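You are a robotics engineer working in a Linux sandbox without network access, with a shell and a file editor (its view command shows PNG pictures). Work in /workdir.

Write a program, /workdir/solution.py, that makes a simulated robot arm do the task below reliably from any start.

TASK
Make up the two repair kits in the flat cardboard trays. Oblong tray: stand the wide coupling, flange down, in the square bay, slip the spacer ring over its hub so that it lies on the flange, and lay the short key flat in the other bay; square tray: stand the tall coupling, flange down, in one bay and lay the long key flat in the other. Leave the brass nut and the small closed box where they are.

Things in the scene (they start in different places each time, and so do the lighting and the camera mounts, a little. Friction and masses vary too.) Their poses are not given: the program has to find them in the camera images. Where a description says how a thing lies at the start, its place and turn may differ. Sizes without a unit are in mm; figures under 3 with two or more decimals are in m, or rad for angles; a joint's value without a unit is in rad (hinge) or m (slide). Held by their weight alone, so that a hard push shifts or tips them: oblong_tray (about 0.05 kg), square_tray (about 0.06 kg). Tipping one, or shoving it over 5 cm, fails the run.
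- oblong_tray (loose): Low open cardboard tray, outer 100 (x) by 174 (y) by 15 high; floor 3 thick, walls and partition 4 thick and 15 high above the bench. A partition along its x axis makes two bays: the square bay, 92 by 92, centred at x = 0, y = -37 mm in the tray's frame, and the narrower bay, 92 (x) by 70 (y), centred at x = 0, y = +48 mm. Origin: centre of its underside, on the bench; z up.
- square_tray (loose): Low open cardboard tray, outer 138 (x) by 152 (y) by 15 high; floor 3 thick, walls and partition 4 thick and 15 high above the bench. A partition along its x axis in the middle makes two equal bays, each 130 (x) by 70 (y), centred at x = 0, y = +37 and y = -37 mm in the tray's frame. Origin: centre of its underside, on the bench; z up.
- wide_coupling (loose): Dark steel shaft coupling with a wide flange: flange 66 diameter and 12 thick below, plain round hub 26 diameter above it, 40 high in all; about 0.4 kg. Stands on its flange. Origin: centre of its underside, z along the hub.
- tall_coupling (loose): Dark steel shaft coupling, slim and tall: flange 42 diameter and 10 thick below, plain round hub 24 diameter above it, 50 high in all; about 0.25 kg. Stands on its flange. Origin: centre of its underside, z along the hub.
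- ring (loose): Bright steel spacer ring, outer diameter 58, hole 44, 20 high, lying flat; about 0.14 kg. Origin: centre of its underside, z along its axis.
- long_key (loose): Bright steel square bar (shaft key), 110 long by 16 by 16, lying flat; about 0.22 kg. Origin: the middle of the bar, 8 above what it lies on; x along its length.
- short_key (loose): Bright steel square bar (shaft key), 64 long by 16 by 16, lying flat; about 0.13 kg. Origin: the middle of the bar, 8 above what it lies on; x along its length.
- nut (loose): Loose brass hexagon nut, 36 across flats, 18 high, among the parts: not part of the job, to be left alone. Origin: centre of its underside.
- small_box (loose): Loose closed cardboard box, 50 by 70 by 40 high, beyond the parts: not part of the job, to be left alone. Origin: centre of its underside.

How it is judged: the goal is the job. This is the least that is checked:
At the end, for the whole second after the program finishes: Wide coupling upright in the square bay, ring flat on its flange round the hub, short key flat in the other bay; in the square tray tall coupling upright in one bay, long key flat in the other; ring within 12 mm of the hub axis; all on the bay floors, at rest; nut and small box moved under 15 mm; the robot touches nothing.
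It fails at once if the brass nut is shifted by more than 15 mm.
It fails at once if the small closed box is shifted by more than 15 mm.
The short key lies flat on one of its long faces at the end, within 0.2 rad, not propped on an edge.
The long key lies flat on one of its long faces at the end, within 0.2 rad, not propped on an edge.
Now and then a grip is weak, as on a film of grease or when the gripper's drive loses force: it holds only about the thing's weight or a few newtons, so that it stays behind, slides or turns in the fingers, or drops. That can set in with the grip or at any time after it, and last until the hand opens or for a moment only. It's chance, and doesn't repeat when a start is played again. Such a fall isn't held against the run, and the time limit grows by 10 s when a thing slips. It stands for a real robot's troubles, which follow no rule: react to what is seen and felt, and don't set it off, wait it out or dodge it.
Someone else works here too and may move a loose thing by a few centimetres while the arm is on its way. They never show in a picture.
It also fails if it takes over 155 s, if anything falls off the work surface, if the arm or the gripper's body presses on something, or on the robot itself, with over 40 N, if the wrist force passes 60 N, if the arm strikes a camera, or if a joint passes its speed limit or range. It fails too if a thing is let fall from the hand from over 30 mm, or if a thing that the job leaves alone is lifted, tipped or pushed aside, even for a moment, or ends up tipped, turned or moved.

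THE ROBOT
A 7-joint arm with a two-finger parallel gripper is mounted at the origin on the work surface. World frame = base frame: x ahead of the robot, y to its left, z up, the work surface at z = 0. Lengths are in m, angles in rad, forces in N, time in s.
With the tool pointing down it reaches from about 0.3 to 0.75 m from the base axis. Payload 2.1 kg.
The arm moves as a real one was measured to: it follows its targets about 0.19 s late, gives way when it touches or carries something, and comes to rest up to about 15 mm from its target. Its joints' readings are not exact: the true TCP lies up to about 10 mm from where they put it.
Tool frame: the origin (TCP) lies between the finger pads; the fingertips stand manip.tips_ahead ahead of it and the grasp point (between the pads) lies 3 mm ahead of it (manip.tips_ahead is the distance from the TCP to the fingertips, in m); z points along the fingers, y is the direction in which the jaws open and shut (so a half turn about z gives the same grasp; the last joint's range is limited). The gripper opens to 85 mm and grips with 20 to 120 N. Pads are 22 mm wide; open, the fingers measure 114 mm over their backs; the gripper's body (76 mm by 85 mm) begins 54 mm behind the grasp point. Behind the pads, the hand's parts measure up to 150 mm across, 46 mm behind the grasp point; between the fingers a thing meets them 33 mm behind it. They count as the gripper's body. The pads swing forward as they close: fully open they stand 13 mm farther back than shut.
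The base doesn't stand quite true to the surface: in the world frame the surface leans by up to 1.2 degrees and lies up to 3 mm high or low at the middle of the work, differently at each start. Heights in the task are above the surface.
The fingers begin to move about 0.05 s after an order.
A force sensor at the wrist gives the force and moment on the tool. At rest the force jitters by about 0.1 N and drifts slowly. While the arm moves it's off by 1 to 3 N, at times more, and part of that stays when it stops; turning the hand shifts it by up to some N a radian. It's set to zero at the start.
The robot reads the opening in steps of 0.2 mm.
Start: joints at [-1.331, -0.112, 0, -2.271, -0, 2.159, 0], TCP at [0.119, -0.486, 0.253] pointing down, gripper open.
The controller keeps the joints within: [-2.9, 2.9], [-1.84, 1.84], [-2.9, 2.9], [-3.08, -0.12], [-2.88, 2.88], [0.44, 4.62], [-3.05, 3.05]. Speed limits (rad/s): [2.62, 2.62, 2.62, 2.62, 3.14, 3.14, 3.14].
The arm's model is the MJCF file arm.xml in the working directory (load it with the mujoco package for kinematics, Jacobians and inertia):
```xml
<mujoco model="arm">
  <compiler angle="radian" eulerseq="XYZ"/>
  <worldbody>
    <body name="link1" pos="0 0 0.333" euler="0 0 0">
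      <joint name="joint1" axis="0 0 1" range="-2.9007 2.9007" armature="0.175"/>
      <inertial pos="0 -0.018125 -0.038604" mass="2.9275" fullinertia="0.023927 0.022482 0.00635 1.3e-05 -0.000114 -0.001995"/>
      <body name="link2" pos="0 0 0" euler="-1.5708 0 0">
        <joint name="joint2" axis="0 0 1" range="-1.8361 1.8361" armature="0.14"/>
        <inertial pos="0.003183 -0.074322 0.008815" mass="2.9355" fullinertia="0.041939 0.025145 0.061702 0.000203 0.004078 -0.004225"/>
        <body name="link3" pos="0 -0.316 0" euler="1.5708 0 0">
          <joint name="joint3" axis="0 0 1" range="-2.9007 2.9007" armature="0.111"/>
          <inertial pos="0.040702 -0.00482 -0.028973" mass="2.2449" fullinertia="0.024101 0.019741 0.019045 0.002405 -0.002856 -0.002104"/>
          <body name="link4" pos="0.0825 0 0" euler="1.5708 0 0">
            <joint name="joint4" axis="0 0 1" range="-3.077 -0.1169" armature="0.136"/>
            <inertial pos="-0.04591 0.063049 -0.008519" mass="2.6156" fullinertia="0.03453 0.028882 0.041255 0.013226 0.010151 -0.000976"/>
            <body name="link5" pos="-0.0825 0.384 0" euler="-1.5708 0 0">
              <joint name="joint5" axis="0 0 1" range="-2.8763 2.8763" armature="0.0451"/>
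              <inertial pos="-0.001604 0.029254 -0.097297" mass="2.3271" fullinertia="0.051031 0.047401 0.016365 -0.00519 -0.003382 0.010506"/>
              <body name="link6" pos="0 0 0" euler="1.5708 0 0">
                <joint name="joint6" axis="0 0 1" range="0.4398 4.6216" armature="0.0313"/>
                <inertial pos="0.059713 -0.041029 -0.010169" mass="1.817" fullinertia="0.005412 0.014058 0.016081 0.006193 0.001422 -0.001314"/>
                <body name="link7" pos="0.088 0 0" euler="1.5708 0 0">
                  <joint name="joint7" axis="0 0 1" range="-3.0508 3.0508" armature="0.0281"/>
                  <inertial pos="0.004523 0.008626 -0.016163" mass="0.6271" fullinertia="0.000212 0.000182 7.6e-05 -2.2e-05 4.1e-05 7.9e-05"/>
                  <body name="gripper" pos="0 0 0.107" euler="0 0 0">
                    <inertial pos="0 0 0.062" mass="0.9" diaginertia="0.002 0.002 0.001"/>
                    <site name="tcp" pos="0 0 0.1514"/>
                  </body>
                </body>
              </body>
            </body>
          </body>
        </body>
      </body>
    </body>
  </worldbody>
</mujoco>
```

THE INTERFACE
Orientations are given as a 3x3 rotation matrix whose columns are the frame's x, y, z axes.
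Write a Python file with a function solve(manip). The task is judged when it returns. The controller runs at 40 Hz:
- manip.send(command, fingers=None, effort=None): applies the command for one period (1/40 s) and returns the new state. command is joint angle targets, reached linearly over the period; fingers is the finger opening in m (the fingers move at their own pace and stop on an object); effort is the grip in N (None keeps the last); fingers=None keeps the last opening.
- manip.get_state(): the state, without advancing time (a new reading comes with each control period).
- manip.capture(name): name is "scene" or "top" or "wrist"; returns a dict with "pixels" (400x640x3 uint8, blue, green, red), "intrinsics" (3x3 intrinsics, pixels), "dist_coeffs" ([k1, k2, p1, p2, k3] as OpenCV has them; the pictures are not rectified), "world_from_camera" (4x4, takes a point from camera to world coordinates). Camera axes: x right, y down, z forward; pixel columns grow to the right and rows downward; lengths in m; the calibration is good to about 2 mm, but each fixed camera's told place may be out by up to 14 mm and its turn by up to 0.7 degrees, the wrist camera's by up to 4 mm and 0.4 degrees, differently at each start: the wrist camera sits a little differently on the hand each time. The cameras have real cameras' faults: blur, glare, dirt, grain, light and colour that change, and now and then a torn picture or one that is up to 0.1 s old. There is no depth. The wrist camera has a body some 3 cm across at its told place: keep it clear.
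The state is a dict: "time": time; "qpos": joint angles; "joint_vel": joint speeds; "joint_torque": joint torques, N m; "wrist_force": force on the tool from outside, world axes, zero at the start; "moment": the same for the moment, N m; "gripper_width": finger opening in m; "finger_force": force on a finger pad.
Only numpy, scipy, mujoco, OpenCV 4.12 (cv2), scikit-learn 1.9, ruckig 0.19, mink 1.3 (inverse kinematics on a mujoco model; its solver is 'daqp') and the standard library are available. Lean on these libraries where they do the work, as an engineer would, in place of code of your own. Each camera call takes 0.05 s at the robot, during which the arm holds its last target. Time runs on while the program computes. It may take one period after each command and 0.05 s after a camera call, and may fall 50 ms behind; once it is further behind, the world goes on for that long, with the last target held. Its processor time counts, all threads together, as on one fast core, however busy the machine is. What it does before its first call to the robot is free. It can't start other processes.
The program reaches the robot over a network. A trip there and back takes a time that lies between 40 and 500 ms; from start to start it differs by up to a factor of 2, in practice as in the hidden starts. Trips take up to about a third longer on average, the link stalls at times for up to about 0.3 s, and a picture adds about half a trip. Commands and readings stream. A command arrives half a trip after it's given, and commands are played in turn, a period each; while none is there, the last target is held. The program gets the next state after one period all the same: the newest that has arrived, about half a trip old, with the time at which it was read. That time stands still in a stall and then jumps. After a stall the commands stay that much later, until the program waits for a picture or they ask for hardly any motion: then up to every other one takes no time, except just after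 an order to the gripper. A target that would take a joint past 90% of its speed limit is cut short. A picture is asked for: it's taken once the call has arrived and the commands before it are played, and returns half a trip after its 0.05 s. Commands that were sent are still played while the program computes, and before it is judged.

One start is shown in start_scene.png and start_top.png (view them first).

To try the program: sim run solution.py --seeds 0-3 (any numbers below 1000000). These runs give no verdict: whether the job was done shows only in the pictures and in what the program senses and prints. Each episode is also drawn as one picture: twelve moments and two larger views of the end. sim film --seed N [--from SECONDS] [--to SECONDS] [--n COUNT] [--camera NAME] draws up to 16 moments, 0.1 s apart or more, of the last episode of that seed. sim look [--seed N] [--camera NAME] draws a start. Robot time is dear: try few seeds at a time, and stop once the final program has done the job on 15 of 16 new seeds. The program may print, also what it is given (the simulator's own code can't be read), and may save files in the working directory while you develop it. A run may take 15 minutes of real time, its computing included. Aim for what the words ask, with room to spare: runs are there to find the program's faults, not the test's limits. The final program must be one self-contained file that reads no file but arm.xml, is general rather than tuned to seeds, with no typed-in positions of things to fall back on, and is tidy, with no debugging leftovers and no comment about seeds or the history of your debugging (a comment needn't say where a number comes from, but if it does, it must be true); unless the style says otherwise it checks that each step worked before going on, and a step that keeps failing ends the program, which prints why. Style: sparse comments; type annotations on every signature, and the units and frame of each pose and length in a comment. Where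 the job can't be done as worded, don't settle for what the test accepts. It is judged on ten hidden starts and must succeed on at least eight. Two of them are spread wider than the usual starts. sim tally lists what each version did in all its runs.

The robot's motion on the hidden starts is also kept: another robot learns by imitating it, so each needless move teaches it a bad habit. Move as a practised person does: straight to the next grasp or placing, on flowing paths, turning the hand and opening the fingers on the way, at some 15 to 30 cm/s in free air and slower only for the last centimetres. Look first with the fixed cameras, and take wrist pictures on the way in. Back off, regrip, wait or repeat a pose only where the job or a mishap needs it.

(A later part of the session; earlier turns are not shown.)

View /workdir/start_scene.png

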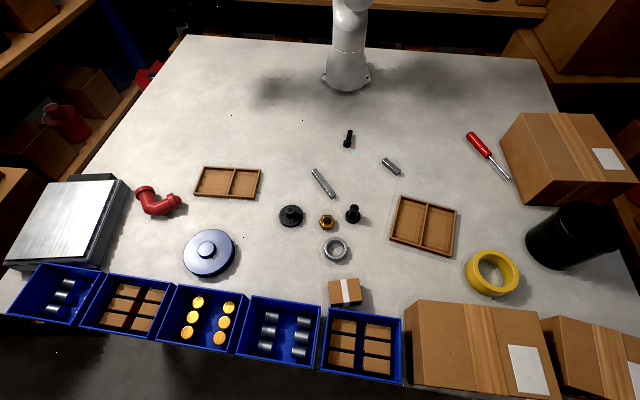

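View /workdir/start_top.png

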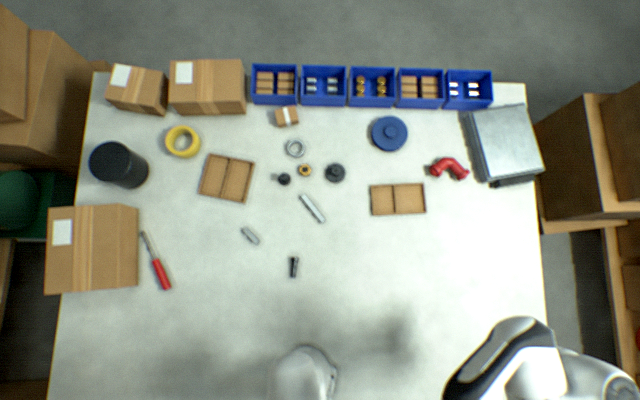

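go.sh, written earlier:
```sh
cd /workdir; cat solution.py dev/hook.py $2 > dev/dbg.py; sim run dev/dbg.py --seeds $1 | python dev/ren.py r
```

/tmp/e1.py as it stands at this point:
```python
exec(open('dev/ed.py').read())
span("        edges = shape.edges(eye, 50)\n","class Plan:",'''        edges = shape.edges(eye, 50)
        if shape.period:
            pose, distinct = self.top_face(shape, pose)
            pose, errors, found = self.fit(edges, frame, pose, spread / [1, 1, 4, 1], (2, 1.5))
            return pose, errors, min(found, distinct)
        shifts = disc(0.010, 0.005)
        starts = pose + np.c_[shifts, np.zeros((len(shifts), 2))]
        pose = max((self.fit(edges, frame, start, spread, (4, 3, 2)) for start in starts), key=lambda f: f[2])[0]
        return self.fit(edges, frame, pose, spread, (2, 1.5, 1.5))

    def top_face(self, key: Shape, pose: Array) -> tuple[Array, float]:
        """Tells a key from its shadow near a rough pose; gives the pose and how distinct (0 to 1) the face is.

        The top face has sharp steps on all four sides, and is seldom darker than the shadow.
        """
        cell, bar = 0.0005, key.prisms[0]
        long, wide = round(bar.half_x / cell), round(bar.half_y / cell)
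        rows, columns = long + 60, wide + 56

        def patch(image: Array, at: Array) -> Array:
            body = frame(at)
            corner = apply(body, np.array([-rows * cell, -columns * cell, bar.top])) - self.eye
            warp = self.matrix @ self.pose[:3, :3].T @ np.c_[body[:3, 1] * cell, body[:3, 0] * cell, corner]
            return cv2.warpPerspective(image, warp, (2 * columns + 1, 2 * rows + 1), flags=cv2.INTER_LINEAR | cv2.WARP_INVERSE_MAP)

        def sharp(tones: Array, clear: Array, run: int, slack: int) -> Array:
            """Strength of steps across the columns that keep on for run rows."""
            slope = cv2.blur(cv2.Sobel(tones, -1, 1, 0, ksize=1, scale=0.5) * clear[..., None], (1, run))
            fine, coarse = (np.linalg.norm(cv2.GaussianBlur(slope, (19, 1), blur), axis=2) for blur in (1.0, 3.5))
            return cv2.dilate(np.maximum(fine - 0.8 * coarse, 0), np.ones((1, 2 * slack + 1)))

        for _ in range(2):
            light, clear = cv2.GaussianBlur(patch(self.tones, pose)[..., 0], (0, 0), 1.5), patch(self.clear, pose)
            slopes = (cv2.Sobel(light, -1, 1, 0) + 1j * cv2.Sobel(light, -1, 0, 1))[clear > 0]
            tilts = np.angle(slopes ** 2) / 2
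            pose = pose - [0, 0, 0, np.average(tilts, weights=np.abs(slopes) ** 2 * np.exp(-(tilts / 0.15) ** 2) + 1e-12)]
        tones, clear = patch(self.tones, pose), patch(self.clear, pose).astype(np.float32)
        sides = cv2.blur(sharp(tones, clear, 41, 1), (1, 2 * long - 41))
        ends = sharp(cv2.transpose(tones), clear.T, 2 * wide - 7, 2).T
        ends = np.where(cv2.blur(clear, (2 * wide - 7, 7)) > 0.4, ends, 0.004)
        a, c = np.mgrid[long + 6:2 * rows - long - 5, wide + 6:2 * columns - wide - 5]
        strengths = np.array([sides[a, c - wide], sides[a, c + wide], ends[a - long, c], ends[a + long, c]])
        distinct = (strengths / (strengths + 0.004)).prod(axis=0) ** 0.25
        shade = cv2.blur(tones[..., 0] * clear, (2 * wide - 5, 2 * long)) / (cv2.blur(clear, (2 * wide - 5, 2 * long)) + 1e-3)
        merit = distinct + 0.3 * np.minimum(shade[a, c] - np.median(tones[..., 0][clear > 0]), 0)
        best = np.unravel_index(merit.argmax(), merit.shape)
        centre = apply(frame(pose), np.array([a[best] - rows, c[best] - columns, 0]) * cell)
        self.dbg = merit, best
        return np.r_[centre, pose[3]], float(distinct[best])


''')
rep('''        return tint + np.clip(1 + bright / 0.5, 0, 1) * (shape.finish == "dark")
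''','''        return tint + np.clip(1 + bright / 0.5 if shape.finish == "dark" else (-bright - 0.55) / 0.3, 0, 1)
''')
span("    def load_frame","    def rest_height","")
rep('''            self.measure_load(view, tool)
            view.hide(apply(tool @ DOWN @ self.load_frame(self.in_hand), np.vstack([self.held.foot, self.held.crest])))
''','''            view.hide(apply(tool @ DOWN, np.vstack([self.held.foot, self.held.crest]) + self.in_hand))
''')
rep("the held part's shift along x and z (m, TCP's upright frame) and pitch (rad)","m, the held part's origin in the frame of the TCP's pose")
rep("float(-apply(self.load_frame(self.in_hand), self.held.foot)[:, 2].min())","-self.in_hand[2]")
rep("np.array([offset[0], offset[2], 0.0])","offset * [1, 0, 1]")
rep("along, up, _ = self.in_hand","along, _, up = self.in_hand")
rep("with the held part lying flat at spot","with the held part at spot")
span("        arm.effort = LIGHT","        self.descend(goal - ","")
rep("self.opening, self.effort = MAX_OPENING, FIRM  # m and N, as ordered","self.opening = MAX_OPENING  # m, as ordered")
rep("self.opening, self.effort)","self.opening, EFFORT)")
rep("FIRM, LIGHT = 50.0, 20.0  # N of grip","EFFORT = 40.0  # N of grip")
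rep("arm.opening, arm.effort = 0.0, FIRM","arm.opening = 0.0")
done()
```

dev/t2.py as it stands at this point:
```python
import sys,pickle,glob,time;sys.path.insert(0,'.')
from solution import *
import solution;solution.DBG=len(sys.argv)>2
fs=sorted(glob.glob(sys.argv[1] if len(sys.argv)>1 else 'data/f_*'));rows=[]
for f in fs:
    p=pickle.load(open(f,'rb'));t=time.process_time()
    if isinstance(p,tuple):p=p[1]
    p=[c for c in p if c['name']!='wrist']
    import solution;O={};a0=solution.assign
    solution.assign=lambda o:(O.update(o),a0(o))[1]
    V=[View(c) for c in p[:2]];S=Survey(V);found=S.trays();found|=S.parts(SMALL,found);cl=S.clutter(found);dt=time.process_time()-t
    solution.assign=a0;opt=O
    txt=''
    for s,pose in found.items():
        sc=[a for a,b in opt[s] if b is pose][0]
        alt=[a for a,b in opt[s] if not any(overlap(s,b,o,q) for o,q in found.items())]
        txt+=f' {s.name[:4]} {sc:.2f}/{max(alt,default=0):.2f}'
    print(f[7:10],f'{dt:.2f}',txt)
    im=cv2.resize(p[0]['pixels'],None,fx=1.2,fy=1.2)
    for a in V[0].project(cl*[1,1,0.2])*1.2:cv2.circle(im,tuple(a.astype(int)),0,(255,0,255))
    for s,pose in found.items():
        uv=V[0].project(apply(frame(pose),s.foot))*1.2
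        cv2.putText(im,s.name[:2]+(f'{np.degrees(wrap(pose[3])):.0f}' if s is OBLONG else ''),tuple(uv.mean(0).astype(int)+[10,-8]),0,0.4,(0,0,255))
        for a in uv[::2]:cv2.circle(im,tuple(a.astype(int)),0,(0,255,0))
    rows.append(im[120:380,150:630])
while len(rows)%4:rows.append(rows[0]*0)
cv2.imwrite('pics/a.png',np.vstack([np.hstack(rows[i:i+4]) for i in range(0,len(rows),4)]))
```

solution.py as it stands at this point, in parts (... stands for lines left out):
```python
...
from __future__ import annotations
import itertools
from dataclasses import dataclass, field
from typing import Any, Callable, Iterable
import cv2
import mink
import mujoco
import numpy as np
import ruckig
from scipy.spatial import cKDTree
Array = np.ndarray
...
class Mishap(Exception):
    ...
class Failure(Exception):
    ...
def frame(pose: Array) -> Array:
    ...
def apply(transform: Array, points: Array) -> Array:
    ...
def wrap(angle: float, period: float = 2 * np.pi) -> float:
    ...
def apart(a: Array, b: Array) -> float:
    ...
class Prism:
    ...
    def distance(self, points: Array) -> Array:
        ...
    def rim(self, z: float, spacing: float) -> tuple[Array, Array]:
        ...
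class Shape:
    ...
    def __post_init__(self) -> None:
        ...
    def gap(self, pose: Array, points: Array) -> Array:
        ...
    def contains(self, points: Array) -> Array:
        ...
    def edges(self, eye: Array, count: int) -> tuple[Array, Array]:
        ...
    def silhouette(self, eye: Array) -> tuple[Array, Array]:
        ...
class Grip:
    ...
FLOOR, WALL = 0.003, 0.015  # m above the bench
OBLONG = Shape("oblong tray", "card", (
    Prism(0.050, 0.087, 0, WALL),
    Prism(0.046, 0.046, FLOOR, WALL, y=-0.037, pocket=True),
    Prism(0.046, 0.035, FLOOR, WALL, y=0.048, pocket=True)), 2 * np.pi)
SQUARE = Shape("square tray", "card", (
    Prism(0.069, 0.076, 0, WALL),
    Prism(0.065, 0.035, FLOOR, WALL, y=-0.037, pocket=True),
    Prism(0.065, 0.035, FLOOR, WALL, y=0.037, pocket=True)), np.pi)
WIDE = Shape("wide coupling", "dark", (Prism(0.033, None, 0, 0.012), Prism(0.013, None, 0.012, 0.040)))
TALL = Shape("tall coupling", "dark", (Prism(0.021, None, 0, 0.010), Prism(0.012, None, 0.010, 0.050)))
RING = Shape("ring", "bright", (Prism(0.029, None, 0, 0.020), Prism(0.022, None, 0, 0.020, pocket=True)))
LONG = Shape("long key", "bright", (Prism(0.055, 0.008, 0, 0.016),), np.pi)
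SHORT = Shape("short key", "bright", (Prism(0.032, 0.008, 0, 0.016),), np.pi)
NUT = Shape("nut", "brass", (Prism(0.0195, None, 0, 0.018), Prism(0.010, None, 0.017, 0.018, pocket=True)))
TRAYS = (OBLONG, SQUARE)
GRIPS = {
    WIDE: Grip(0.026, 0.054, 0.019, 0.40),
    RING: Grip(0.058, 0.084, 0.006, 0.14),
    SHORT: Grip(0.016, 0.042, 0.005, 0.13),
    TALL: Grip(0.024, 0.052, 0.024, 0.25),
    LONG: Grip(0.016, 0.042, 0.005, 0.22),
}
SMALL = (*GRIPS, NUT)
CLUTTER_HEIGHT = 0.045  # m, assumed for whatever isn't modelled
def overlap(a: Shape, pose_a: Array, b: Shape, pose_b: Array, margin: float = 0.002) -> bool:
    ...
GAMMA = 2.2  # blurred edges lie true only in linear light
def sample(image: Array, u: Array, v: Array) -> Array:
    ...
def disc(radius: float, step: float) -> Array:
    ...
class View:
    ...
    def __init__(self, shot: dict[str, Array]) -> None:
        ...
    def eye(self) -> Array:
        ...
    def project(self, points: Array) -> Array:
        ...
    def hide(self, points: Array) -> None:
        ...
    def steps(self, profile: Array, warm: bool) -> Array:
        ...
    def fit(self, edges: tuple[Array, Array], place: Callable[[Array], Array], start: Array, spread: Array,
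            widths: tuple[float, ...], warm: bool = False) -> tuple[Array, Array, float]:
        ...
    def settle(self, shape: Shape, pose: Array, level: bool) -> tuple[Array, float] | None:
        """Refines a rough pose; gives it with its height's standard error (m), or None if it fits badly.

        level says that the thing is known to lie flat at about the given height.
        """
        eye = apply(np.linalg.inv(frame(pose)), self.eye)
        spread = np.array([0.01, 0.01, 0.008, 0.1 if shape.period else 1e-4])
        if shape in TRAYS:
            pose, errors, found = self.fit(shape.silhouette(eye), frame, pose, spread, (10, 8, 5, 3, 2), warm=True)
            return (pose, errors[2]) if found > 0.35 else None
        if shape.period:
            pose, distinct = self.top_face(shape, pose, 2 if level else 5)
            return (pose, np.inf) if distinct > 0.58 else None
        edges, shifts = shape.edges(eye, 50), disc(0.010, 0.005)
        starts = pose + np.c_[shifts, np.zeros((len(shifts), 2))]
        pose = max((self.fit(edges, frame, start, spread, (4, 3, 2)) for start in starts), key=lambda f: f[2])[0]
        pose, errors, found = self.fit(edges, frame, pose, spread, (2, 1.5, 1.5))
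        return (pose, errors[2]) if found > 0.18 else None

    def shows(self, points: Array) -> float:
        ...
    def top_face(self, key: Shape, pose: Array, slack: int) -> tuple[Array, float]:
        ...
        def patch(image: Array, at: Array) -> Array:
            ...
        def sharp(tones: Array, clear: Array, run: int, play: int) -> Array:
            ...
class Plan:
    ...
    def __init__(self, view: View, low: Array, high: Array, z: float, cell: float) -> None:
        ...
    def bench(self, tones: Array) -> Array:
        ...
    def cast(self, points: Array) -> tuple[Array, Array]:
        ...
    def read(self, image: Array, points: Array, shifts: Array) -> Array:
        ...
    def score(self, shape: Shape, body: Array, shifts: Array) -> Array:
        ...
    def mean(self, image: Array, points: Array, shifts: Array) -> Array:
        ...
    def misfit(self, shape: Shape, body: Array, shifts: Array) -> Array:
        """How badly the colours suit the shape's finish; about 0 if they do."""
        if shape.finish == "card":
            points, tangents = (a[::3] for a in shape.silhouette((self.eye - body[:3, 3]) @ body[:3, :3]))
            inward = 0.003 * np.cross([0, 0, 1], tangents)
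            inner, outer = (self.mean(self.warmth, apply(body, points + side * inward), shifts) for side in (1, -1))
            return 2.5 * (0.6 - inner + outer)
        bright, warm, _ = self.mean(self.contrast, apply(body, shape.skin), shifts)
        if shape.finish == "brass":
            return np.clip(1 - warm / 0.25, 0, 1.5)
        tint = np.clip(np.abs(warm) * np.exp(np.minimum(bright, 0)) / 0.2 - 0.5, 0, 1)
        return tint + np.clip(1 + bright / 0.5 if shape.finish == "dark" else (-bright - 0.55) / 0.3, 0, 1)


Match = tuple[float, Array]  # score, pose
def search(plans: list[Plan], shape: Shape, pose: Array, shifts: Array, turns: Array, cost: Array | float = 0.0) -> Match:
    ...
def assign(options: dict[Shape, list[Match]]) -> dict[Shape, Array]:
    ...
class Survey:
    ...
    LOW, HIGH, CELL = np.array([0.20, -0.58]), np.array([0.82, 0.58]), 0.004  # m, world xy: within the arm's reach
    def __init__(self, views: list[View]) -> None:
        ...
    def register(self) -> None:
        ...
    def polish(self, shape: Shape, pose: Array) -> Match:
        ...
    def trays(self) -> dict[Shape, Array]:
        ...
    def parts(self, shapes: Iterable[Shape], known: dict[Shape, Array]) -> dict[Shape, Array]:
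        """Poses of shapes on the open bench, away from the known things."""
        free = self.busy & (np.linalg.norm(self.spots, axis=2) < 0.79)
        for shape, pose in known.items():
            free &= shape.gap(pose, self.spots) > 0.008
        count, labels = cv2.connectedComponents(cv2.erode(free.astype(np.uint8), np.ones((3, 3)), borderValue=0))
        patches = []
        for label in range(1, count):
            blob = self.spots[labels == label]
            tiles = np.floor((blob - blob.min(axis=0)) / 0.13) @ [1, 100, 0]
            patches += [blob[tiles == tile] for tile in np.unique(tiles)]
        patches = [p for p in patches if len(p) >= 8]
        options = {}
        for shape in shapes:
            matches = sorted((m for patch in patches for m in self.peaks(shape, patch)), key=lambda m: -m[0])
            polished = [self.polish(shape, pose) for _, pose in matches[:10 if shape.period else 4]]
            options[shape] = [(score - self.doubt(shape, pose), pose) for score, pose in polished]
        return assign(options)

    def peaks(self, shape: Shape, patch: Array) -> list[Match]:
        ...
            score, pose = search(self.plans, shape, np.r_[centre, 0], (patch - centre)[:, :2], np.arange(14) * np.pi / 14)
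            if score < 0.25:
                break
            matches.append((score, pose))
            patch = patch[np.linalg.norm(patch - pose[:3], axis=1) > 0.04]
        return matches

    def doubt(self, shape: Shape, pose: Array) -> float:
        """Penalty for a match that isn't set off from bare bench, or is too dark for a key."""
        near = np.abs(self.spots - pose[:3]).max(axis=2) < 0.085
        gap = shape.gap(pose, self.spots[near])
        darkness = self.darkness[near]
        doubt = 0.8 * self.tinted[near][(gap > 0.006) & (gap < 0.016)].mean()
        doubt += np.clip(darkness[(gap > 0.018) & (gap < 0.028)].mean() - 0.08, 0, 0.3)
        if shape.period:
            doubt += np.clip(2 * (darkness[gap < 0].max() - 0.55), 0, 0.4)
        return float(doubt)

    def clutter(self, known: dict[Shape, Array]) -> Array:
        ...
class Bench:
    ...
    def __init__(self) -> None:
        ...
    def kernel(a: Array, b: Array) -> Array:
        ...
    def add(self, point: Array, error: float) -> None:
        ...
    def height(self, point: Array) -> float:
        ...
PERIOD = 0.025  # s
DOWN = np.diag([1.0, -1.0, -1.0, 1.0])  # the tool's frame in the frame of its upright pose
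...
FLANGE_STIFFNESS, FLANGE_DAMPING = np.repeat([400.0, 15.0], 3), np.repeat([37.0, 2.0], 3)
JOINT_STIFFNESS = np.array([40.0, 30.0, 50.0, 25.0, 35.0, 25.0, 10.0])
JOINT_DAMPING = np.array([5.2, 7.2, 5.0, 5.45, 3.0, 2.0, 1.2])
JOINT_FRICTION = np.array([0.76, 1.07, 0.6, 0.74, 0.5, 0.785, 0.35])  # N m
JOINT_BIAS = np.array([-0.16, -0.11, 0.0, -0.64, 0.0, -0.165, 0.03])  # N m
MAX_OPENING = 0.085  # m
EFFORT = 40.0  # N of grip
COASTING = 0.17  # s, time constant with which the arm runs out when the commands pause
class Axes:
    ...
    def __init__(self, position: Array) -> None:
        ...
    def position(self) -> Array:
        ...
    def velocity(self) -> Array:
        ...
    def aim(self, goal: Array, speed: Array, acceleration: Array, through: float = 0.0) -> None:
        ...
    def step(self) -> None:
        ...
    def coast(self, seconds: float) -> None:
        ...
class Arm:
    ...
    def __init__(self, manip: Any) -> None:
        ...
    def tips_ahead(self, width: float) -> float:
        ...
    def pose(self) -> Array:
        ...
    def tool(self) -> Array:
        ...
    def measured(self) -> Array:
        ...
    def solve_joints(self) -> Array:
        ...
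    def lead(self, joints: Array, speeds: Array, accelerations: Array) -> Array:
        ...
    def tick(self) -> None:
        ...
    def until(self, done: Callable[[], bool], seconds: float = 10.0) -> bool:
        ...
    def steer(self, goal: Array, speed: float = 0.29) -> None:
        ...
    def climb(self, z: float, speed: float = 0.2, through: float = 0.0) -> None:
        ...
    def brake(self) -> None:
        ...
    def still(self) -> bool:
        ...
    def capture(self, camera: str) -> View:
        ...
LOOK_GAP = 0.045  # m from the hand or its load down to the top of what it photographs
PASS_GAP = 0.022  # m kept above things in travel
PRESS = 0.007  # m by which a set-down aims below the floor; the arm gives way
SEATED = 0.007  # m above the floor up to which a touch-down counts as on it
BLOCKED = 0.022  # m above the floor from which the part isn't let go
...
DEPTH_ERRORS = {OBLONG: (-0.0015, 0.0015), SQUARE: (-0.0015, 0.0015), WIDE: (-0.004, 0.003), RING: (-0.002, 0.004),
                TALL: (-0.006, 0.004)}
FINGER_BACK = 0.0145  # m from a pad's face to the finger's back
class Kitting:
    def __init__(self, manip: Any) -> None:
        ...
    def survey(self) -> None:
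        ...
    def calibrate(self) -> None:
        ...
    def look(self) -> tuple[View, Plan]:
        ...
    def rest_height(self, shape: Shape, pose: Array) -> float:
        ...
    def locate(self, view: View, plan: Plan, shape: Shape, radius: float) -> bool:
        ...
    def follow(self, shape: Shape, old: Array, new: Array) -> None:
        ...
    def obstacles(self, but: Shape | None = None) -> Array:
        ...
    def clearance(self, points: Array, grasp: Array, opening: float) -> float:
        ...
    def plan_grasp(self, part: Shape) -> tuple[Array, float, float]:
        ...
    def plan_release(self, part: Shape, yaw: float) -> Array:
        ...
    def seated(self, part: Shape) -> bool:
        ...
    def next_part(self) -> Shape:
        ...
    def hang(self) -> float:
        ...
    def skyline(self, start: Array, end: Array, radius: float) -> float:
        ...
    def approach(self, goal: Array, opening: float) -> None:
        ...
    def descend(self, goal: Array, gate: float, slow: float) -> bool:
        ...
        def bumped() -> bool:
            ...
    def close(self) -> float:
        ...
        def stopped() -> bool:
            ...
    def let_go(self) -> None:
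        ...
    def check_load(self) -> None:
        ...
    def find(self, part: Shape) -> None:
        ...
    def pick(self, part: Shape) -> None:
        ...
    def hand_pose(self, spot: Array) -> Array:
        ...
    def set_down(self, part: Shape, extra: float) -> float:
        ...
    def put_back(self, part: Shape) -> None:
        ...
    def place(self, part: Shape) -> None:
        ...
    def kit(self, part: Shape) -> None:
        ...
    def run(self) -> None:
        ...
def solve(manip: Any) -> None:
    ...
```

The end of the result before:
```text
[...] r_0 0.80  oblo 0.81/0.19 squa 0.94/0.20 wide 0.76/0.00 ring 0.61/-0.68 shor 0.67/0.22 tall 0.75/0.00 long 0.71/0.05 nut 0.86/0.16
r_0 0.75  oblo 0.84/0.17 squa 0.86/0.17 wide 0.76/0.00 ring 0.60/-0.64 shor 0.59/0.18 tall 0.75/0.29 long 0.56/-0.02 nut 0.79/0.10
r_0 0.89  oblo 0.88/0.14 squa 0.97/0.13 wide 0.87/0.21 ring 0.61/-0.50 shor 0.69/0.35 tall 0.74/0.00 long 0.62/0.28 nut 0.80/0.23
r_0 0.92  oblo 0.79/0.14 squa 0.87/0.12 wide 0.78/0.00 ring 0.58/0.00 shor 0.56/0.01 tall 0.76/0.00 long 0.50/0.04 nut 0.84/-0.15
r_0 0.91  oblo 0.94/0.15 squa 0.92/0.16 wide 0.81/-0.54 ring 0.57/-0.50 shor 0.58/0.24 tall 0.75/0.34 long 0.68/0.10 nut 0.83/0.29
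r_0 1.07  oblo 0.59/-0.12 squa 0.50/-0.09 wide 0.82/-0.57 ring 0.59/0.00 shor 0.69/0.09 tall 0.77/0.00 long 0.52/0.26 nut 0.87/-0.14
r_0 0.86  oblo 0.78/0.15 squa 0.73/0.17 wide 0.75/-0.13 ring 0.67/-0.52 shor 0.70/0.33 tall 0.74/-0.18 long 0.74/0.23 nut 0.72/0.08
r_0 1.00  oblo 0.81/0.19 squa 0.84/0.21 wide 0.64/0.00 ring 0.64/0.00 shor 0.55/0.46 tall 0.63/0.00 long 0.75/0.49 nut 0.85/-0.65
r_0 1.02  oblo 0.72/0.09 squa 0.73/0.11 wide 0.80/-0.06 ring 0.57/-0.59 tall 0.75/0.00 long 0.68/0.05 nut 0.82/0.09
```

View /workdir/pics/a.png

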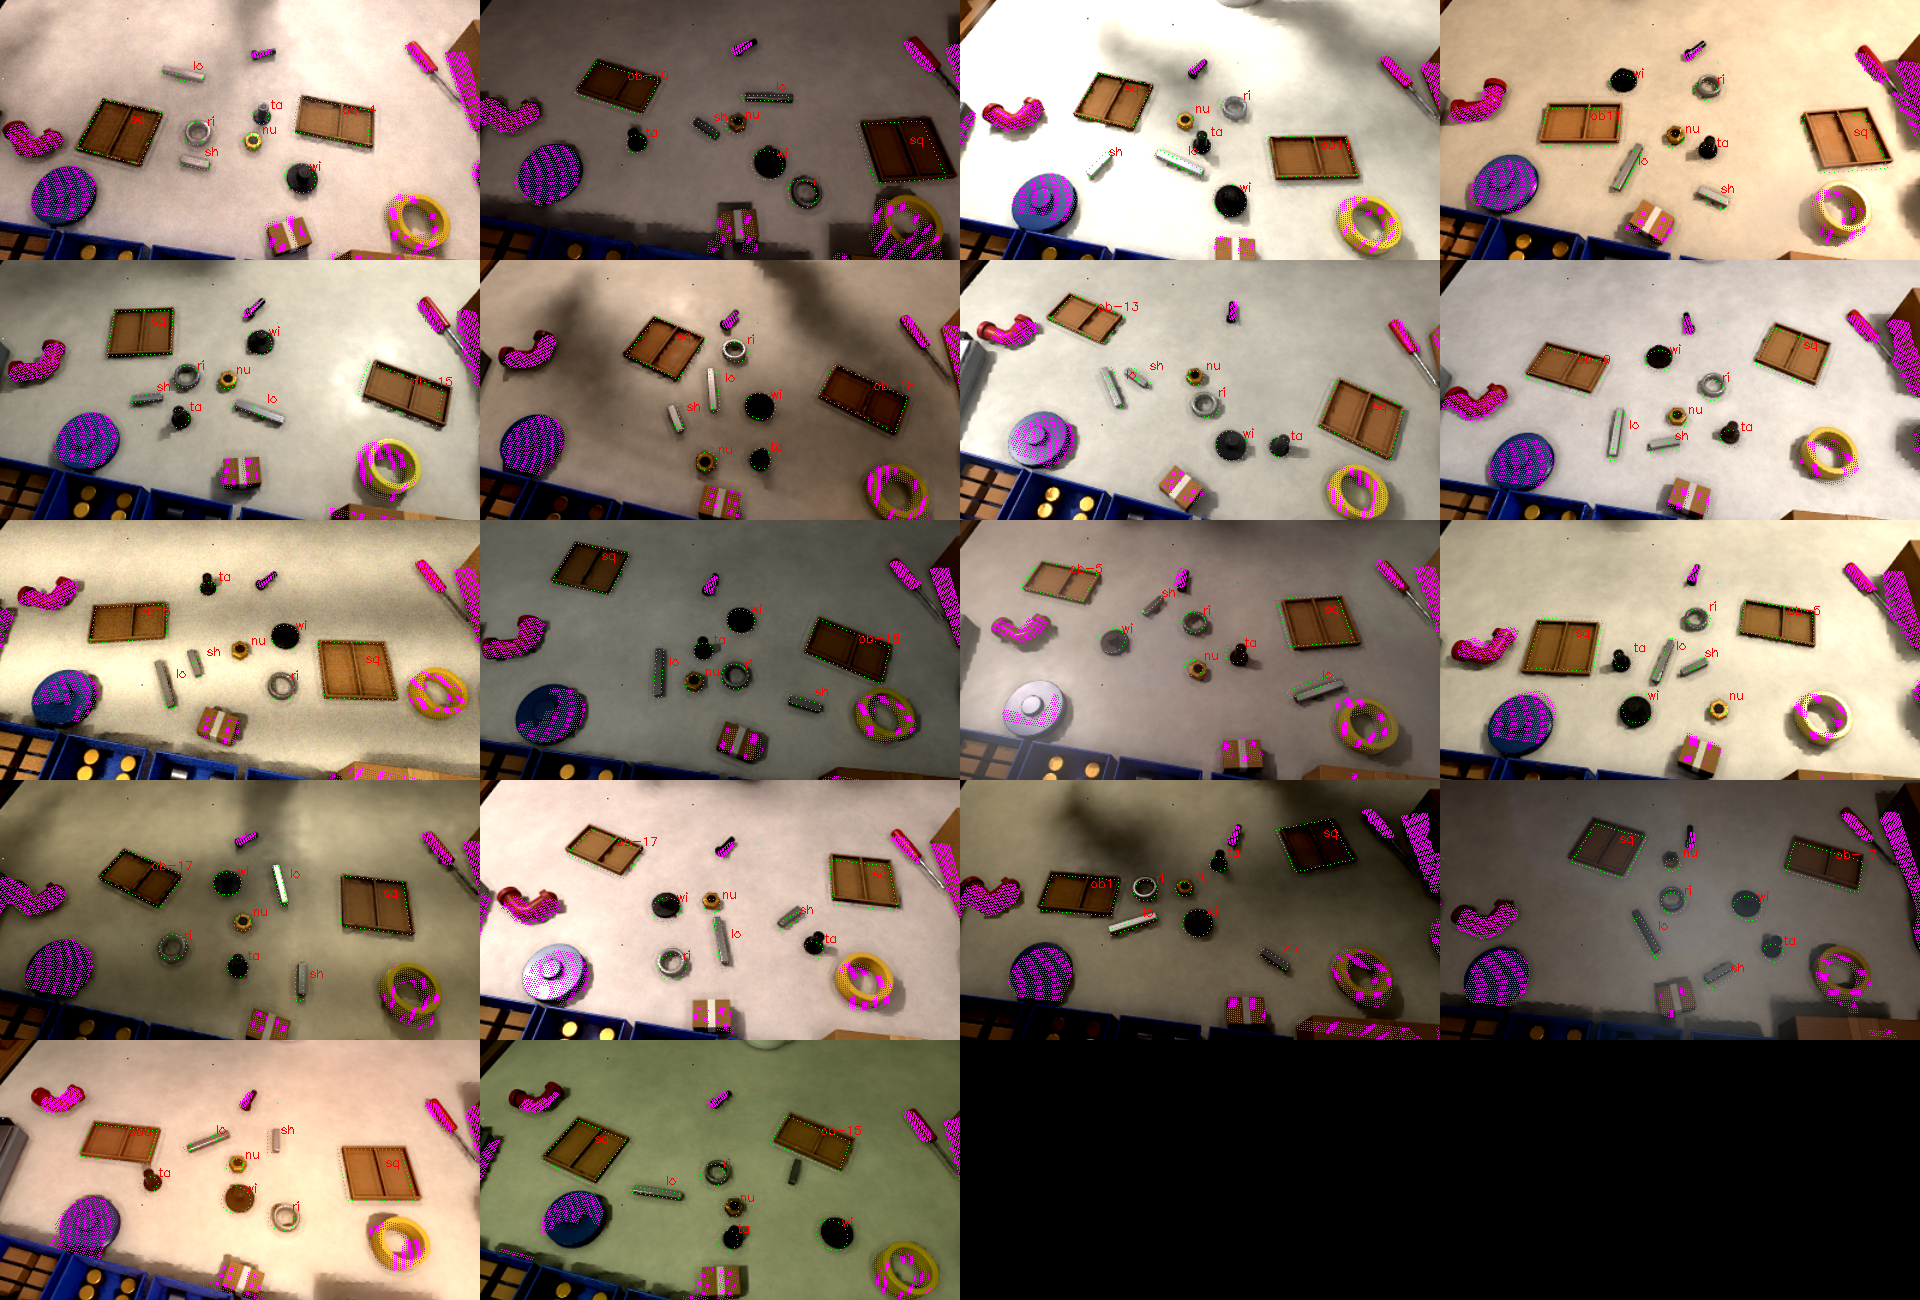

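```bash
cd /workdir; cat > /tmp/e4.py <<'E'
exec(open('dev/ed.py').read())
rep('''np.clip(1 + bright / 0.5 if shape.finish == "dark" else (-bright - 0.55) / 0.3, 0, 1)''','''np.clip(1 + bright / 0.5, 0, 1) * (shape.finish == "dark")''')
rep('''        free = self.busy & (np.linalg.norm(self.spots, axis=2) < 0.79)
        for shape, pose in known.items():
            free &= shape.gap(pose, self.spots) > 0.008
''','''        room = np.min([shape.gap(pose, self.spots) for shape, pose in known.items()] + [np.ones(self.busy.shape)], axis=0)
        free = self.busy & (np.linalg.norm(self.spots, axis=2) < 0.79) & (room > 0.008)
''')
rep("score - self.doubt(shape, pose), pose)","score - self.doubt(shape, pose, room > 0.012), pose)")
span("    def doubt(","        if shape.period:\n            doubt",'''    def doubt(self, shape: Shape, pose: Array, open_bench: Array) -> float:
        """Penalty for a match that isn't set off from bare bench, or is too dark for a key."""
        near = (np.abs(self.spots - pose[:3]).max(axis=2) < 0.085) & open_bench
        gap, darkness = shape.gap(pose, self.spots[near]), self.darkness[near]
        collar, surround = (gap > 0.006) & (gap < 0.016), (gap > 0.018) & (gap < 0.028)
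        if not (collar.any() and surround.any() and (gap < 0).any()):
            return 1.0
        doubt = 0.8 * self.tinted[near][collar].mean() + np.clip(darkness[surround].mean() - 0.08, 0, 0.3)
        doubt += 0.4 * max(self.busy[near][surround].mean() - 0.25, 0)
''')
done()
E
python /tmp/e4.py; export OMP_NUM_THREADS=1; python - <<'E'
s=open('/workdir/dev/t2.py').read()
s=s.replace("alt=[a for a,b","alt=[(round(a,2),*np.round(b[:2],2).tolist()) for a,b").replace("txt+=f' {s.name[:4]} {sc:.2f}/{max(alt,default=0):.2f}'","txt+=f' {s.name[:2]} {sc:.2f}'+(str(max(alt)) if alt and max(alt)[0]>sc-0.25 else '')").replace("f[7:10]","f[-7:-4]")
open('/workdir/dev/t2.py','w').write(s)
E
python dev/t2.py; python dev/t2.py 'data/l/*'
```

```text
000 0.98  ob 0.47 sq 0.75 wi 0.74 ri 0.58 sh 0.62 ta 0.75 lo 0.53 nu 0.72
001 0.97  ob 0.94 sq 0.94 wi 0.83 ri 0.64 sh 0.66 ta 0.69 lo 0.71 nu 0.83
002 0.96  ob 0.78 sq 0.85 wi 0.72 ri 0.58 sh 0.63 ta 0.62 lo 0.65 nu 0.79
003 1.16  ob 0.98 sq 0.85 wi 0.67 ri 0.65 sh 0.58(0.33, 0.31, 0.03) ta 0.59 lo 0.62 nu 0.83
004 1.25  ob 0.74 sq 0.77 wi 0.61 ri 0.58 sh 0.41(0.32, 0.7, -0.08) ta 0.74 lo 0.47(0.44, 0.69, -0.1) nu 0.69
005 0.92  ob 0.84 sq 0.66 wi 0.81 ri 0.65 sh 0.59 ta 0.80 lo 0.70 nu 0.85
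006 0.86  ob 0.79 sq 0.70 wi 0.77 ri 0.40 sh 0.44(0.35, 0.42, -0.14) ta 0.73 lo 0.39(0.39, 0.44, -0.16) nu 0.76
007 1.09  ob 0.83 sq 0.65 wi 0.78 ri 0.63 sh 0.67 ta 0.76 lo 0.85 nu 0.80
008 1.06  ob 0.98 sq 0.92 wi 0.83 ri 0.52 sh 0.58 ta 0.65 lo 0.58(0.42, 0.64, 0.2) nu 0.78
009 0.86  ob 0.78 sq 0.69 wi 0.71 ri 0.58 sh 0.51 ta 0.76 lo 0.59 nu 0.76
010 0.95  ob 0.71 sq 0.91 wi 0.81 ri 0.61 sh 0.60 ta 0.70 lo 0.58 nu 0.81
011 1.01  ob 0.62 sq 0.69 wi 0.80 ri 0.59 sh 0.62 ta 0.78 lo 0.61 nu 0.87
012 0.88  ob 0.92 sq 0.95 wi 0.84 ri 0.51 sh 0.57(0.34, 0.49, -0.36) ta 0.74 lo 0.55(0.39, 0.49, -0.34) nu 0.77
013 0.83  ob 0.83 sq 0.70 wi 0.73 ri 0.60 sh 0.60 ta 0.74 lo 0.64 nu 0.82
014 0.90  ob 0.75 sq 0.79 wi 0.76 ri 0.62 sh 0.66 ta 0.80 lo 0.53 nu 0.83
015 0.87  ob 0.82 sq 0.94 wi 0.77 ri 0.49 sh 0.69 ta 0.67 lo 0.73 nu 0.75
016 0.86  ob 0.86 sq 0.85 wi 0.76 ri 0.62 sh 0.60 ta 0.74 lo 0.57 nu 0.79
017 0.98  ob 0.87 sq 0.98 wi 0.86 ri 0.71 sh 0.70 ta 0.71 lo 0.64 nu 0.80
018 1.02  ob 0.78 sq 0.86 wi 0.70 ri 0.55 sh 0.57(0.39, 0.59, -0.22) ta 0.76 lo 0.44(0.42, 0.59, -0.24) nu 0.75
019 0.99  ob 0.93 sq 0.92 wi 0.81 ri 0.60 sh 0.64 ta 0.70 lo 0.65 nu 0.82
020 1.25  ob 0.57 sq 0.51 wi 0.84 ri 0.38 sh 0.67 ta 0.74 lo 0.47 nu 0.80
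021 0.95  ob 0.80 sq 0.71 wi 0.75 ri 0.67 sh 0.67 ta 0.74 lo 0.75 nu 0.72
022 1.02  ob 0.82 sq 0.84 wi 0.64 ri 0.64 sh 0.54(0.34, 0.74, 0.21) ta 0.65 lo 0.77 nu 0.85
023 1.02  ob 0.72 sq 0.75 wi 0.80 ri 0.67 sh 0.66 ta 0.69 lo 0.68 nu 0.78
006 0.82  ob 0.79 sq 0.67 wi 0.75 ri 0.38 sh 0.42(0.28, 0.44, -0.14) ta 0.72 lo 0.38(0.37, 0.43, -0.16) nu 0.75
007 1.03  ob 0.84 sq 0.65 wi 0.76 ri 0.64 sh 0.66 ta 0.76 lo 0.85 nu 0.80
008 1.03  ob 0.98 sq 0.92 wi 0.83 ri 0.52 sh 0.57(0.42, 0.65, 0.18) ta 0.65 lo 0.58(0.43, 0.64, 0.21) nu 0.77
009 0.87  ob 0.78 sq 0.68 wi 0.69 ri 0.60 sh 0.55 ta 0.75 lo 0.62 nu 0.79
010 0.97  ob 0.71 sq 0.93 wi 0.81 ri 0.61 sh 0.61 ta 0.70 lo 0.51 nu 0.80
011 1.04  ob 0.63 sq 0.74 wi 0.81 ri 0.61 sh 0.59 ta 0.80 lo 0.63 nu 0.88
012 0.89  ob 0.92 sq 0.94 wi 0.84 ri 0.50 sh 0.56(0.34, 0.49, -0.35) ta 0.73 lo 0.46(0.39, 0.49, -0.34) nu 0.76
013 0.85  ob 0.82 sq 0.69 wi 0.74 ri 0.61 sh 0.57 ta 0.74 lo 0.62 nu 0.82
014 0.91  ob 0.73 sq 0.81 wi 0.77 ri 0.62 sh 0.65 ta 0.80 lo 0.64 nu 0.82
015 0.90  ob 0.81 sq 0.94 wi 0.76 ri 0.50 sh 0.69 ta 0.67 lo 0.72 nu 0.75
016 0.87  ob 0.84 sq 0.86 wi 0.76 ri 0.60 sh 0.59 ta 0.75 lo 0.56 nu 0.79
017 1.04  ob 0.88 sq 0.97 wi 0.87 ri 0.70 sh 0.69 ta 0.70 lo 0.64 nu 0.80
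018 0.97  ob 0.79 sq 0.87 wi 0.72 ri 0.54 sh 0.56(0.4, 0.59, -0.22) ta 0.76 lo 0.46(0.41, 0.58, -0.24) nu 0.74
019 0.94  ob 0.94 sq 0.92 wi 0.81 ri 0.60 sh 0.64 ta 0.68 lo 0.65 nu 0.83
020 1.15  ob 0.59 sq 0.50 wi 0.82 ri 0.41 sh 0.69 ta 0.74 lo 0.45 nu 0.80
021 0.93  ob 0.78 sq 0.73 wi 0.75 ri 0.66 sh 0.68 ta 0.74 lo 0.74 nu 0.72
022 1.04  ob 0.81 sq 0.84 wi 0.64 ri 0.64 sh 0.55(0.38, 0.74, 0.21) ta 0.63 lo 0.80 nu 0.83
023 1.04  ob 0.72 sq 0.73 wi 0.80 ri 0.66 sh 0.65 ta 0.69 lo 0.68 nu 0.78
```

```bash
cd /workdir; cat > /tmp/e5.py <<'E'
exec(open('dev/ed.py').read())
span("        near = (np.abs(self.spots - pose[:3]).max(axis=2) < 0.085) & open","        if shape.period:\n            doubt",'''        near = np.abs(self.spots - pose[:3]).max(axis=2) < 0.085
        gap, darkness = shape.gap(pose, self.spots[near]), (self.darkness * open_bench)[near]
        collar, surround = (gap > 0.006) & (gap < 0.016), (gap > 0.018) & (gap < 0.028)
        doubt = 0.8 * self.tinted[near][collar].mean() + np.clip(darkness[surround].mean() - 0.08, 0, 0.3)
        doubt += 0.3 * max((self.busy & open_bench)[near][surround].mean() - 0.35, 0)
''')
done()
E
python /tmp/e5.py; export OMP_NUM_THREADS=1; python dev/t2.py | grep '(' ; python dev/t2.py 'data/l/*' | grep '(' ; bash dev/go.sh 3-8
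```

```text
003 1.12  ob 0.98 sq 0.85 wi 0.67 ri 0.65 sh 0.58(0.33, 0.31, 0.03) ta 0.59 lo 0.66 nu 0.83
006 0.82  ob 0.79 sq 0.70 wi 0.77 ri 0.44 sh 0.45(0.39, 0.42, -0.14) ta 0.73 lo 0.42 nu 0.77
022 1.01  ob 0.82 sq 0.84 wi 0.64 ri 0.64 sh 0.54(0.39, 0.74, 0.21) ta 0.65 lo 0.77 nu 0.85
006 0.78  ob 0.79 sq 0.67 wi 0.75 ri 0.42 sh 0.45(0.23, 0.32, 0.03) ta 0.72 lo 0.39 nu 0.76
022 0.98  ob 0.81 sq 0.84 wi 0.64 ri 0.64 sh 0.55(0.43, 0.74, 0.21) ta 0.63 lo 0.80 nu 0.85
seed 3: ran (38.72 s, 1.36 s of it while the program computed)
  peaks (forces smoothed over 0.04 s; joint_speed as a share of its limit): {'wrist_N': 14.43, 'joint_speed': 0.5}; upsets: ['wide_coupling was moved 25 mm at 3.7 s']
  printed:
      4.9 wide c 1 s0.69 f0.59 d[-11.9  26.0] z-4.6±1.3 gp-0.6 40ms
      6.3 close w24.5 e[ 0.5  0.1 -0.5 -1.5] F40
      8.5 oblong 1 s0.94 f0.70 d[ 13.5 -29.8] z-1.4±0.7 gp0.1 43ms
      9.8 open e[ 1.7 -0.5  7.9  1.0]
     11.7 ring   1 s0.70 f0.41 d[  9.0 -15.3] z-2.2±1.5 gp-0.0 48ms
     12.9 close w56.5 e[ 0.2 -0.5  2.4 -0.0] F44
     14.5 oblong 1 s0.96 f0.74 d[-0.9 -1.2] z-2.5±0.7 gp-0.5 36ms
     14.5 wide c 1 s0.69 f0.45 d[ 1.7 -0.5] z-3.9±3.3 gp-0.4 36ms
     15.7 open e[1.1 0.5 1.7 0.3]
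     17.7 short  1 s0.69 f0.81 d[0.5 2.7] z-0.7±0.0 gp-0.7 32ms
     18.9 close w14.8 e[ 0.7 -0.1  0.2 -0.4] F42
     20.4 oblong 1 s1.01 f0.68 d[1.4 2.2] z-0.1±0.6 gp0.1 40ms
     21.5 open e[ 2.2 -0.0  5.7  1.2]
     23.8 tall c 1 s0.74 f0.46 d[4.6 2.6] z-5.9±2.2 gp-0.1 37ms
     25.1 close w22.8 e[-0.2 -1.0  1.0 -0.1] F40
     26.9 square 1 s0.91 f0.63 d[ 2.2 11.0] z1.2±0.7 gp1.9 42ms
     27.9 open e[ 0.8 -2.1  2.2 -1.4]
     30.8 long k 1 s0.81 f0.78 d[7.3 1.1] z0.9±0.0 gp0.9 32ms
     32.0 close w15.0 e[-0.9 -1.0  1.6  0.2] F41
     34.5 square 1 s0.94 f0.61 d[-0.5  0.2] z1.1±0.7 gp2.2 42ms
     35.6 open e[ 2.0 -1.1  3.8 -2.3]
    Both kits are made up.
seed 4: ran (35.74 s, 1.53 s of it while the program computed)
  peaks (forces smoothed over 0.04 s; joint_speed as a share of its limit): {'wrist_N': 11.7, 'joint_speed': 0.33}
  printed:
      4.8 wide c 1 s0.90 f0.56 d[17.2 -4.4] z2.0±1.3 gp5.6 44ms
      6.2 close w24.7 e[ 0.1 -0.4  0.4 -0.9] F40
      7.5 oblong 1 s1.09 f0.71 d[1.5 1.3] z5.4±0.6 gp6.7 36ms
      8.7 open e[ 1.2 -1.2  6.4 -2.8]
     10.4 ring   1 s0.71 f0.31 d[ 0.2 -2.4] z4.7±1.7 gp6.4 43ms
     11.6 close w56.8 e[ 1.2 -0.5  1.1 -0.3] F43
     13.0 oblong 1 s1.08 f0.64 d[0.4 0.2] z4.1±0.7 gp6.3 35ms
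     13.0 wide c 1 s0.67 f0.47 d[-0.0 -2.5] z-0.3±3.5 gp6.2 35ms
     14.2 open e[ 0.9 -1.0  5.5 -1.7]
     16.1 short  1 s0.73 f0.79 d[-1.4 -1.6] z6.6±0.0 gp6.6 32ms
     17.3 close w14.6 e[-1.1 -0.3  1.1 -0.5] F43
     19.2 oblong 1 s1.03 f0.67 d[0.6 0.5] z6.5±0.6 gp6.8 36ms
     20.3 open e[ 1.2 -0.9  7.0 -0.1]
     21.9 tall c 1 s0.92 f0.57 d[-1.6  0.8] z-2.6±2.1 gp6.2 39ms
     23.2 close w22.8 e[-0.3 -1.5  1.4  1.0] F39
     25.6 square 1 s1.05 f0.74 d[-1.5 -5.3] z5.8±0.7 gp7.2 36ms
     26.5 open e[1.1 0.6 8.3 1.1]
     28.7 long k 1 s0.86 f0.77 d[-1.0 -4.1] z6.2±0.0 gp6.2 32ms
     30.0 close w14.8 e[-1.1  0.0  1.3  1.0] F43
     31.9 square 1 s1.01 f0.73 d[1.3 1.1] z8.6±0.6 gp8.5 42ms
     32.9 open e[ 0.7  0.4  6.4 -0.5]
    Both kits are made up.
seed 5: ran (40.98 s, 1.21 s of it while the program computed)
  peaks (forces smoothed over 0.04 s; joint_speed as a share of its limit): {'wrist_N': 10.12, 'joint_speed': 0.47}
  printed:
      4.7 wide c 1 s0.96 f0.54 d[ 5.0 -3.2] z-1.9±1.3 gp2.0 40ms
      5.9 close w24.5 e[-0.7  0.3  1.1  0.5] F40
      7.8 oblong 1 s1.07 f0.78 d[-1.5 -4.7] z-2.8±0.6 gp-1.1 37ms
      8.9 open e[0.4 1.9 5.7 1.2]
     11.4 ring   1 s0.74 f0.34 d[5.0 1.4] z1.9±1.7 gp2.5 48ms
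     11.4 nut    1 s0.93 f0.31 d[2.0 3.7] z1.0±2.3 gp1.8 36ms
     12.8 close w57.0 e[ 0.7 -0.5  2.3  0.1] F43
     15.0 oblong 1 s1.10 f0.78 d[-0.1 -0.5] z-2.9±0.6 gp-1.2 44ms
     15.0 wide c 1 s0.77 f0.40 d[-1.4  1.9] z-7.6±3.4 gp-1.7 37ms
     16.4 open e[1.0 0.3 5.1 1.7]
     19.4 short  1 s0.72 f0.74 d[-2.2 11.6] z5.0±0.0 gp5.2 28ms
     20.7 close w14.8 e[-0.6 -0.2  1.6 -0.8] F43
     23.2 oblong 1 s1.09 f0.74 d[1.3 1.1] z-1.3±0.6 gp-0.8 41ms
     24.2 open e[0.5 1.2 2.9 1.0]
     26.2 tall c 1 s0.91 f0.60 d[-1.7  0.1] z-6.2±2.0 gp0.8 40ms
     27.5 close w22.8 e[ 0.8  0.9 -0.3 -0.5] F39
     29.7 square 1 s0.97 f0.76 d[2.9 7.8] z6.7±0.6 gp7.6 37ms
     30.6 open e[ 0.3 -0.9  7.4 -0.8]
     33.0 long k 1 s0.55 f0.79 d[3.1 4.5] z4.8±0.0 gp4.9 35ms
     34.3 close w14.8 e[ 0.6 -0.2  0.1  1.3] F42
     36.6 square 1 s1.01 f0.74 d[-0.1 -0.1] z7.6±0.6 gp8.3 36ms
     37.8 open e[ 0.6 -0.4  7.1 -1.9]
    Both kits are made up.
seed 6: ran (38.72 s, 1.23 s of it while the program computed)
  peaks (forces smoothed over 0.04 s; joint_speed as a share of its limit): {'wrist_N': 12.31, 'joint_speed': 0.42}
  printed:
      4.8 wide c 1 s0.77 f0.54 d[ 5.8 -5.0] z2.0±1.2 gp5.7 39ms
      6.0 close w24.5 e[-0.6 -1.2  0.9 -0.6] F41
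      7.4 oblong 1 s1.01 f0.69 d[3.3 4.3] z5.9±0.6 gp7.1 40ms
      8.6 open e[ 1.3 -0.6  7.7 -1.0]
     10.6 ring   1 s0.60 f0.37 d[-5.2  0.9] z5.9±1.5 gp6.8 47ms
     10.6 short  1 s0.67 f0.72 d[-6.6 -5.1] z6.6±0.0 gp6.6 22ms
     11.9 close w55.7 e[ 0.6 -0.2  1.7  0.9] F45
     13.7 oblong 1 s1.03 f0.72 d[ 1.4 -0.2] z7.4±0.7 gp7.9 36ms
     13.7 wide c 1 s0.66 f0.50 d[-0.7 -2.2] z3.6±3.1 gp7.8 40ms
     15.1 open e[ 1.4 -0.8  7.4 -1.9]
     17.6 short  1 s0.58 f0.73 d[2.1 2.6] z6.3±0.0 gp6.3 32ms
     18.9 close w14.6 e[-1.1  1.0  1.1 -7.7] F43
     21.1 oblong 1 s1.02 f0.67 d[-0.1  1.2] z7.9±0.5 gp8.3 40ms
     22.3 open e[ 1.5 -1.1  7.7 -0.5]
     24.2 tall c 1 s0.85 f0.60 d[2.9 0.8] z0.4±2.0 gp7.4 40ms
     24.2 nut    1 s0.85 f0.39 d[ 1.8 -0.7] z5.5±2.9 gp6.8 40ms
     25.5 close w22.8 e[ 0.2 -1.0 -0.1  1.6] F40
     27.6 square 1 s1.02 f0.72 d[-5.9 -5.0] z3.7±0.7 gp5.3 40ms
     28.8 open e[0.0 1.0 8.6 1.0]
     31.3 long k 1 s0.61 f0.75 d[-12.1  -0.7] z6.6±0.0 gp6.7 36ms
     32.6 close w14.8 e[ 0.2  0.2 -0.5 -2.4] F43
     34.7 square 1 s1.07 f0.73 d[1.6 1.0] z6.4±0.6 gp6.4 37ms
     35.8 open e[0.9 0.6 6.4 1.6]
    Both kits are made up.
seed 7: ran (42.14 s, 1.19 s of it while the program computed)
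  peaks (forces smoothed over 0.04 s; joint_speed as a share of its limit): {'wrist_N': 12.86, 'joint_speed': 0.36}
  printed:
      4.8 wide c 1 s0.66 f0.44 d[12.9 -6.3] z3.9±1.5 gp7.3 44ms
      6.1 close w24.7 e[-0.2 -1.1  0.8 -0.6] F40
      8.6 oblong 1 s0.76 f0.69 d[-5.4 -6.2] z-0.8±0.6 gp1.0 36ms
      9.8 open e[1.4 0.5 5.6 1.1]
     13.0 ring   1 s0.64 f0.33 d[3.9 2.6] z6.2±1.6 gp8.1 44ms
     14.3 close w56.8 e[ 0.1 -1.1  2.7  0.1] F44
     17.0 oblong 1 s0.94 f0.73 d[ 0.1 -0.3] z-0.1±0.7 gp1.2 36ms
     17.0 wide c 1 s0.66 f0.37 d[-0.2  0.3] z-3.6±3.7 gp0.7 36ms
     18.2 open e[1.4 0.4 3.2 1.8]
     20.5 short  1 s0.60 f0.79 d[7.4 1.3] z4.7±0.0 gp4.8 32ms
     21.9 close w14.8 e[-0.1 -0.6  0.6 -2.6] F43
     23.9 oblong 1 s0.97 f0.66 d[1.7 1.7] z0.1±0.6 gp1.3 32ms
     25.0 open e[1.7 0.2 5.8 0.1]
     26.8 tall c 1 s0.83 f0.52 d[-4.2 -4.1] z-4.1±2.1 gp3.1 36ms
     28.0 close w22.8 e[-0.7  0.5  1.0  0.2] F40
     31.0 square 1 s0.92 f0.73 d[3.9 4.8] z9.3±0.9 gp10.7 36ms
     32.1 open e[ 1.1 -2.3  8.9 -0.9]
     34.5 long k 1 s0.85 f0.76 d[6.5 5.5] z6.7±0.0 gp6.8 34ms
     35.8 close w14.8 e[-0.2 -0.4 -0.4 -2.1] F41
     38.1 square 1 s1.05 f0.61 d[-0.3 -1.3] z11.8±0.7 gp12.0 40ms
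     39.1 open e[ 1.2 -1.1  9.4 -0.2]
    Both kits are made up.
seed 8: ran (39.61 s, 1.32 s of it while the program computed)
  peaks (forces smoothed over 0.04 s; joint_speed as a share of its limit): {'wrist_N': 11.65, 'joint_speed': 0.37}; upsets: ['wide_coupling was moved 16 mm at 4.4 s']
  printed:
      5.2 wide c 1 s0.96 f0.58 d[ 5.9 13.7] z-1.0±1.3 gp2.8 40ms
      6.5 close w24.5 e[-1.1  0.1  1.2  0.0] F40
      7.9 oblong 1 s1.02 f0.76 d[-8.5 -8.5] z2.8±0.6 gp4.1 36ms
      9.0 open e[ 0.7 -2.0  5.8 -1.6]
     10.7 ring   1 s0.79 f0.34 d[-4.5 -4.0] z0.9±1.6 gp3.5 44ms
     12.0 close w56.3 e[ 1.4 -1.0  0.9 -0.9] F43
     13.5 oblong 1 s1.04 f0.74 d[ 0.7 -0.0] z2.4±0.6 gp4.0 36ms
     13.5 wide c 1 s0.71 f0.59 d[ 0.6 -3.0] z-1.4±3.9 gp3.9 36ms
     14.8 open e[ 1.2 -1.3  5.9 -1.4]
     17.5 short  1 s0.59 f0.81 d[ -8.0 -16.1] z3.6±0.0 gp3.6 32ms
     18.9 close w14.8 e[-0.8  0.1  1.5  2.0] F43
     21.8 oblong 1 s0.98 f0.67 d[-0.5  0.9] z3.5±0.6 gp4.3 36ms
     23.0 open e[ 1.5 -1.3  5.3 -0.4]
     25.2 tall c 1 s0.80 f0.51 d[-0.3 -4.5] z-2.5±2.1 gp4.2 36ms
     25.2 nut    1 s0.87 f0.23 d[ 0.9 -4.4] z-0.4±3.1 gp4.2 36ms
     26.7 close w22.8 e[ 0.6 -0.6  0.9 -0.1] F40
     28.8 square 1 s0.99 f0.73 d[-1.5 -6.9] z2.9±0.8 gp4.3 40ms
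     29.7 open e[0.4 0.8 8.0 1.1]
     31.9 long k 1 s0.83 f0.78 d[-0.6  1.2] z4.1±0.0 gp4.1 36ms
     33.2 close w14.6 e[-0.6 -0.8  1.1  0.7] F43
     35.3 square 1 s1.01 f0.72 d[1.6 1.2] z4.6±0.6 gp5.1 40ms
     36.5 open e[ 1.7  0.0  7.2 -0.1]
    Both kits are made up.
6 run
```

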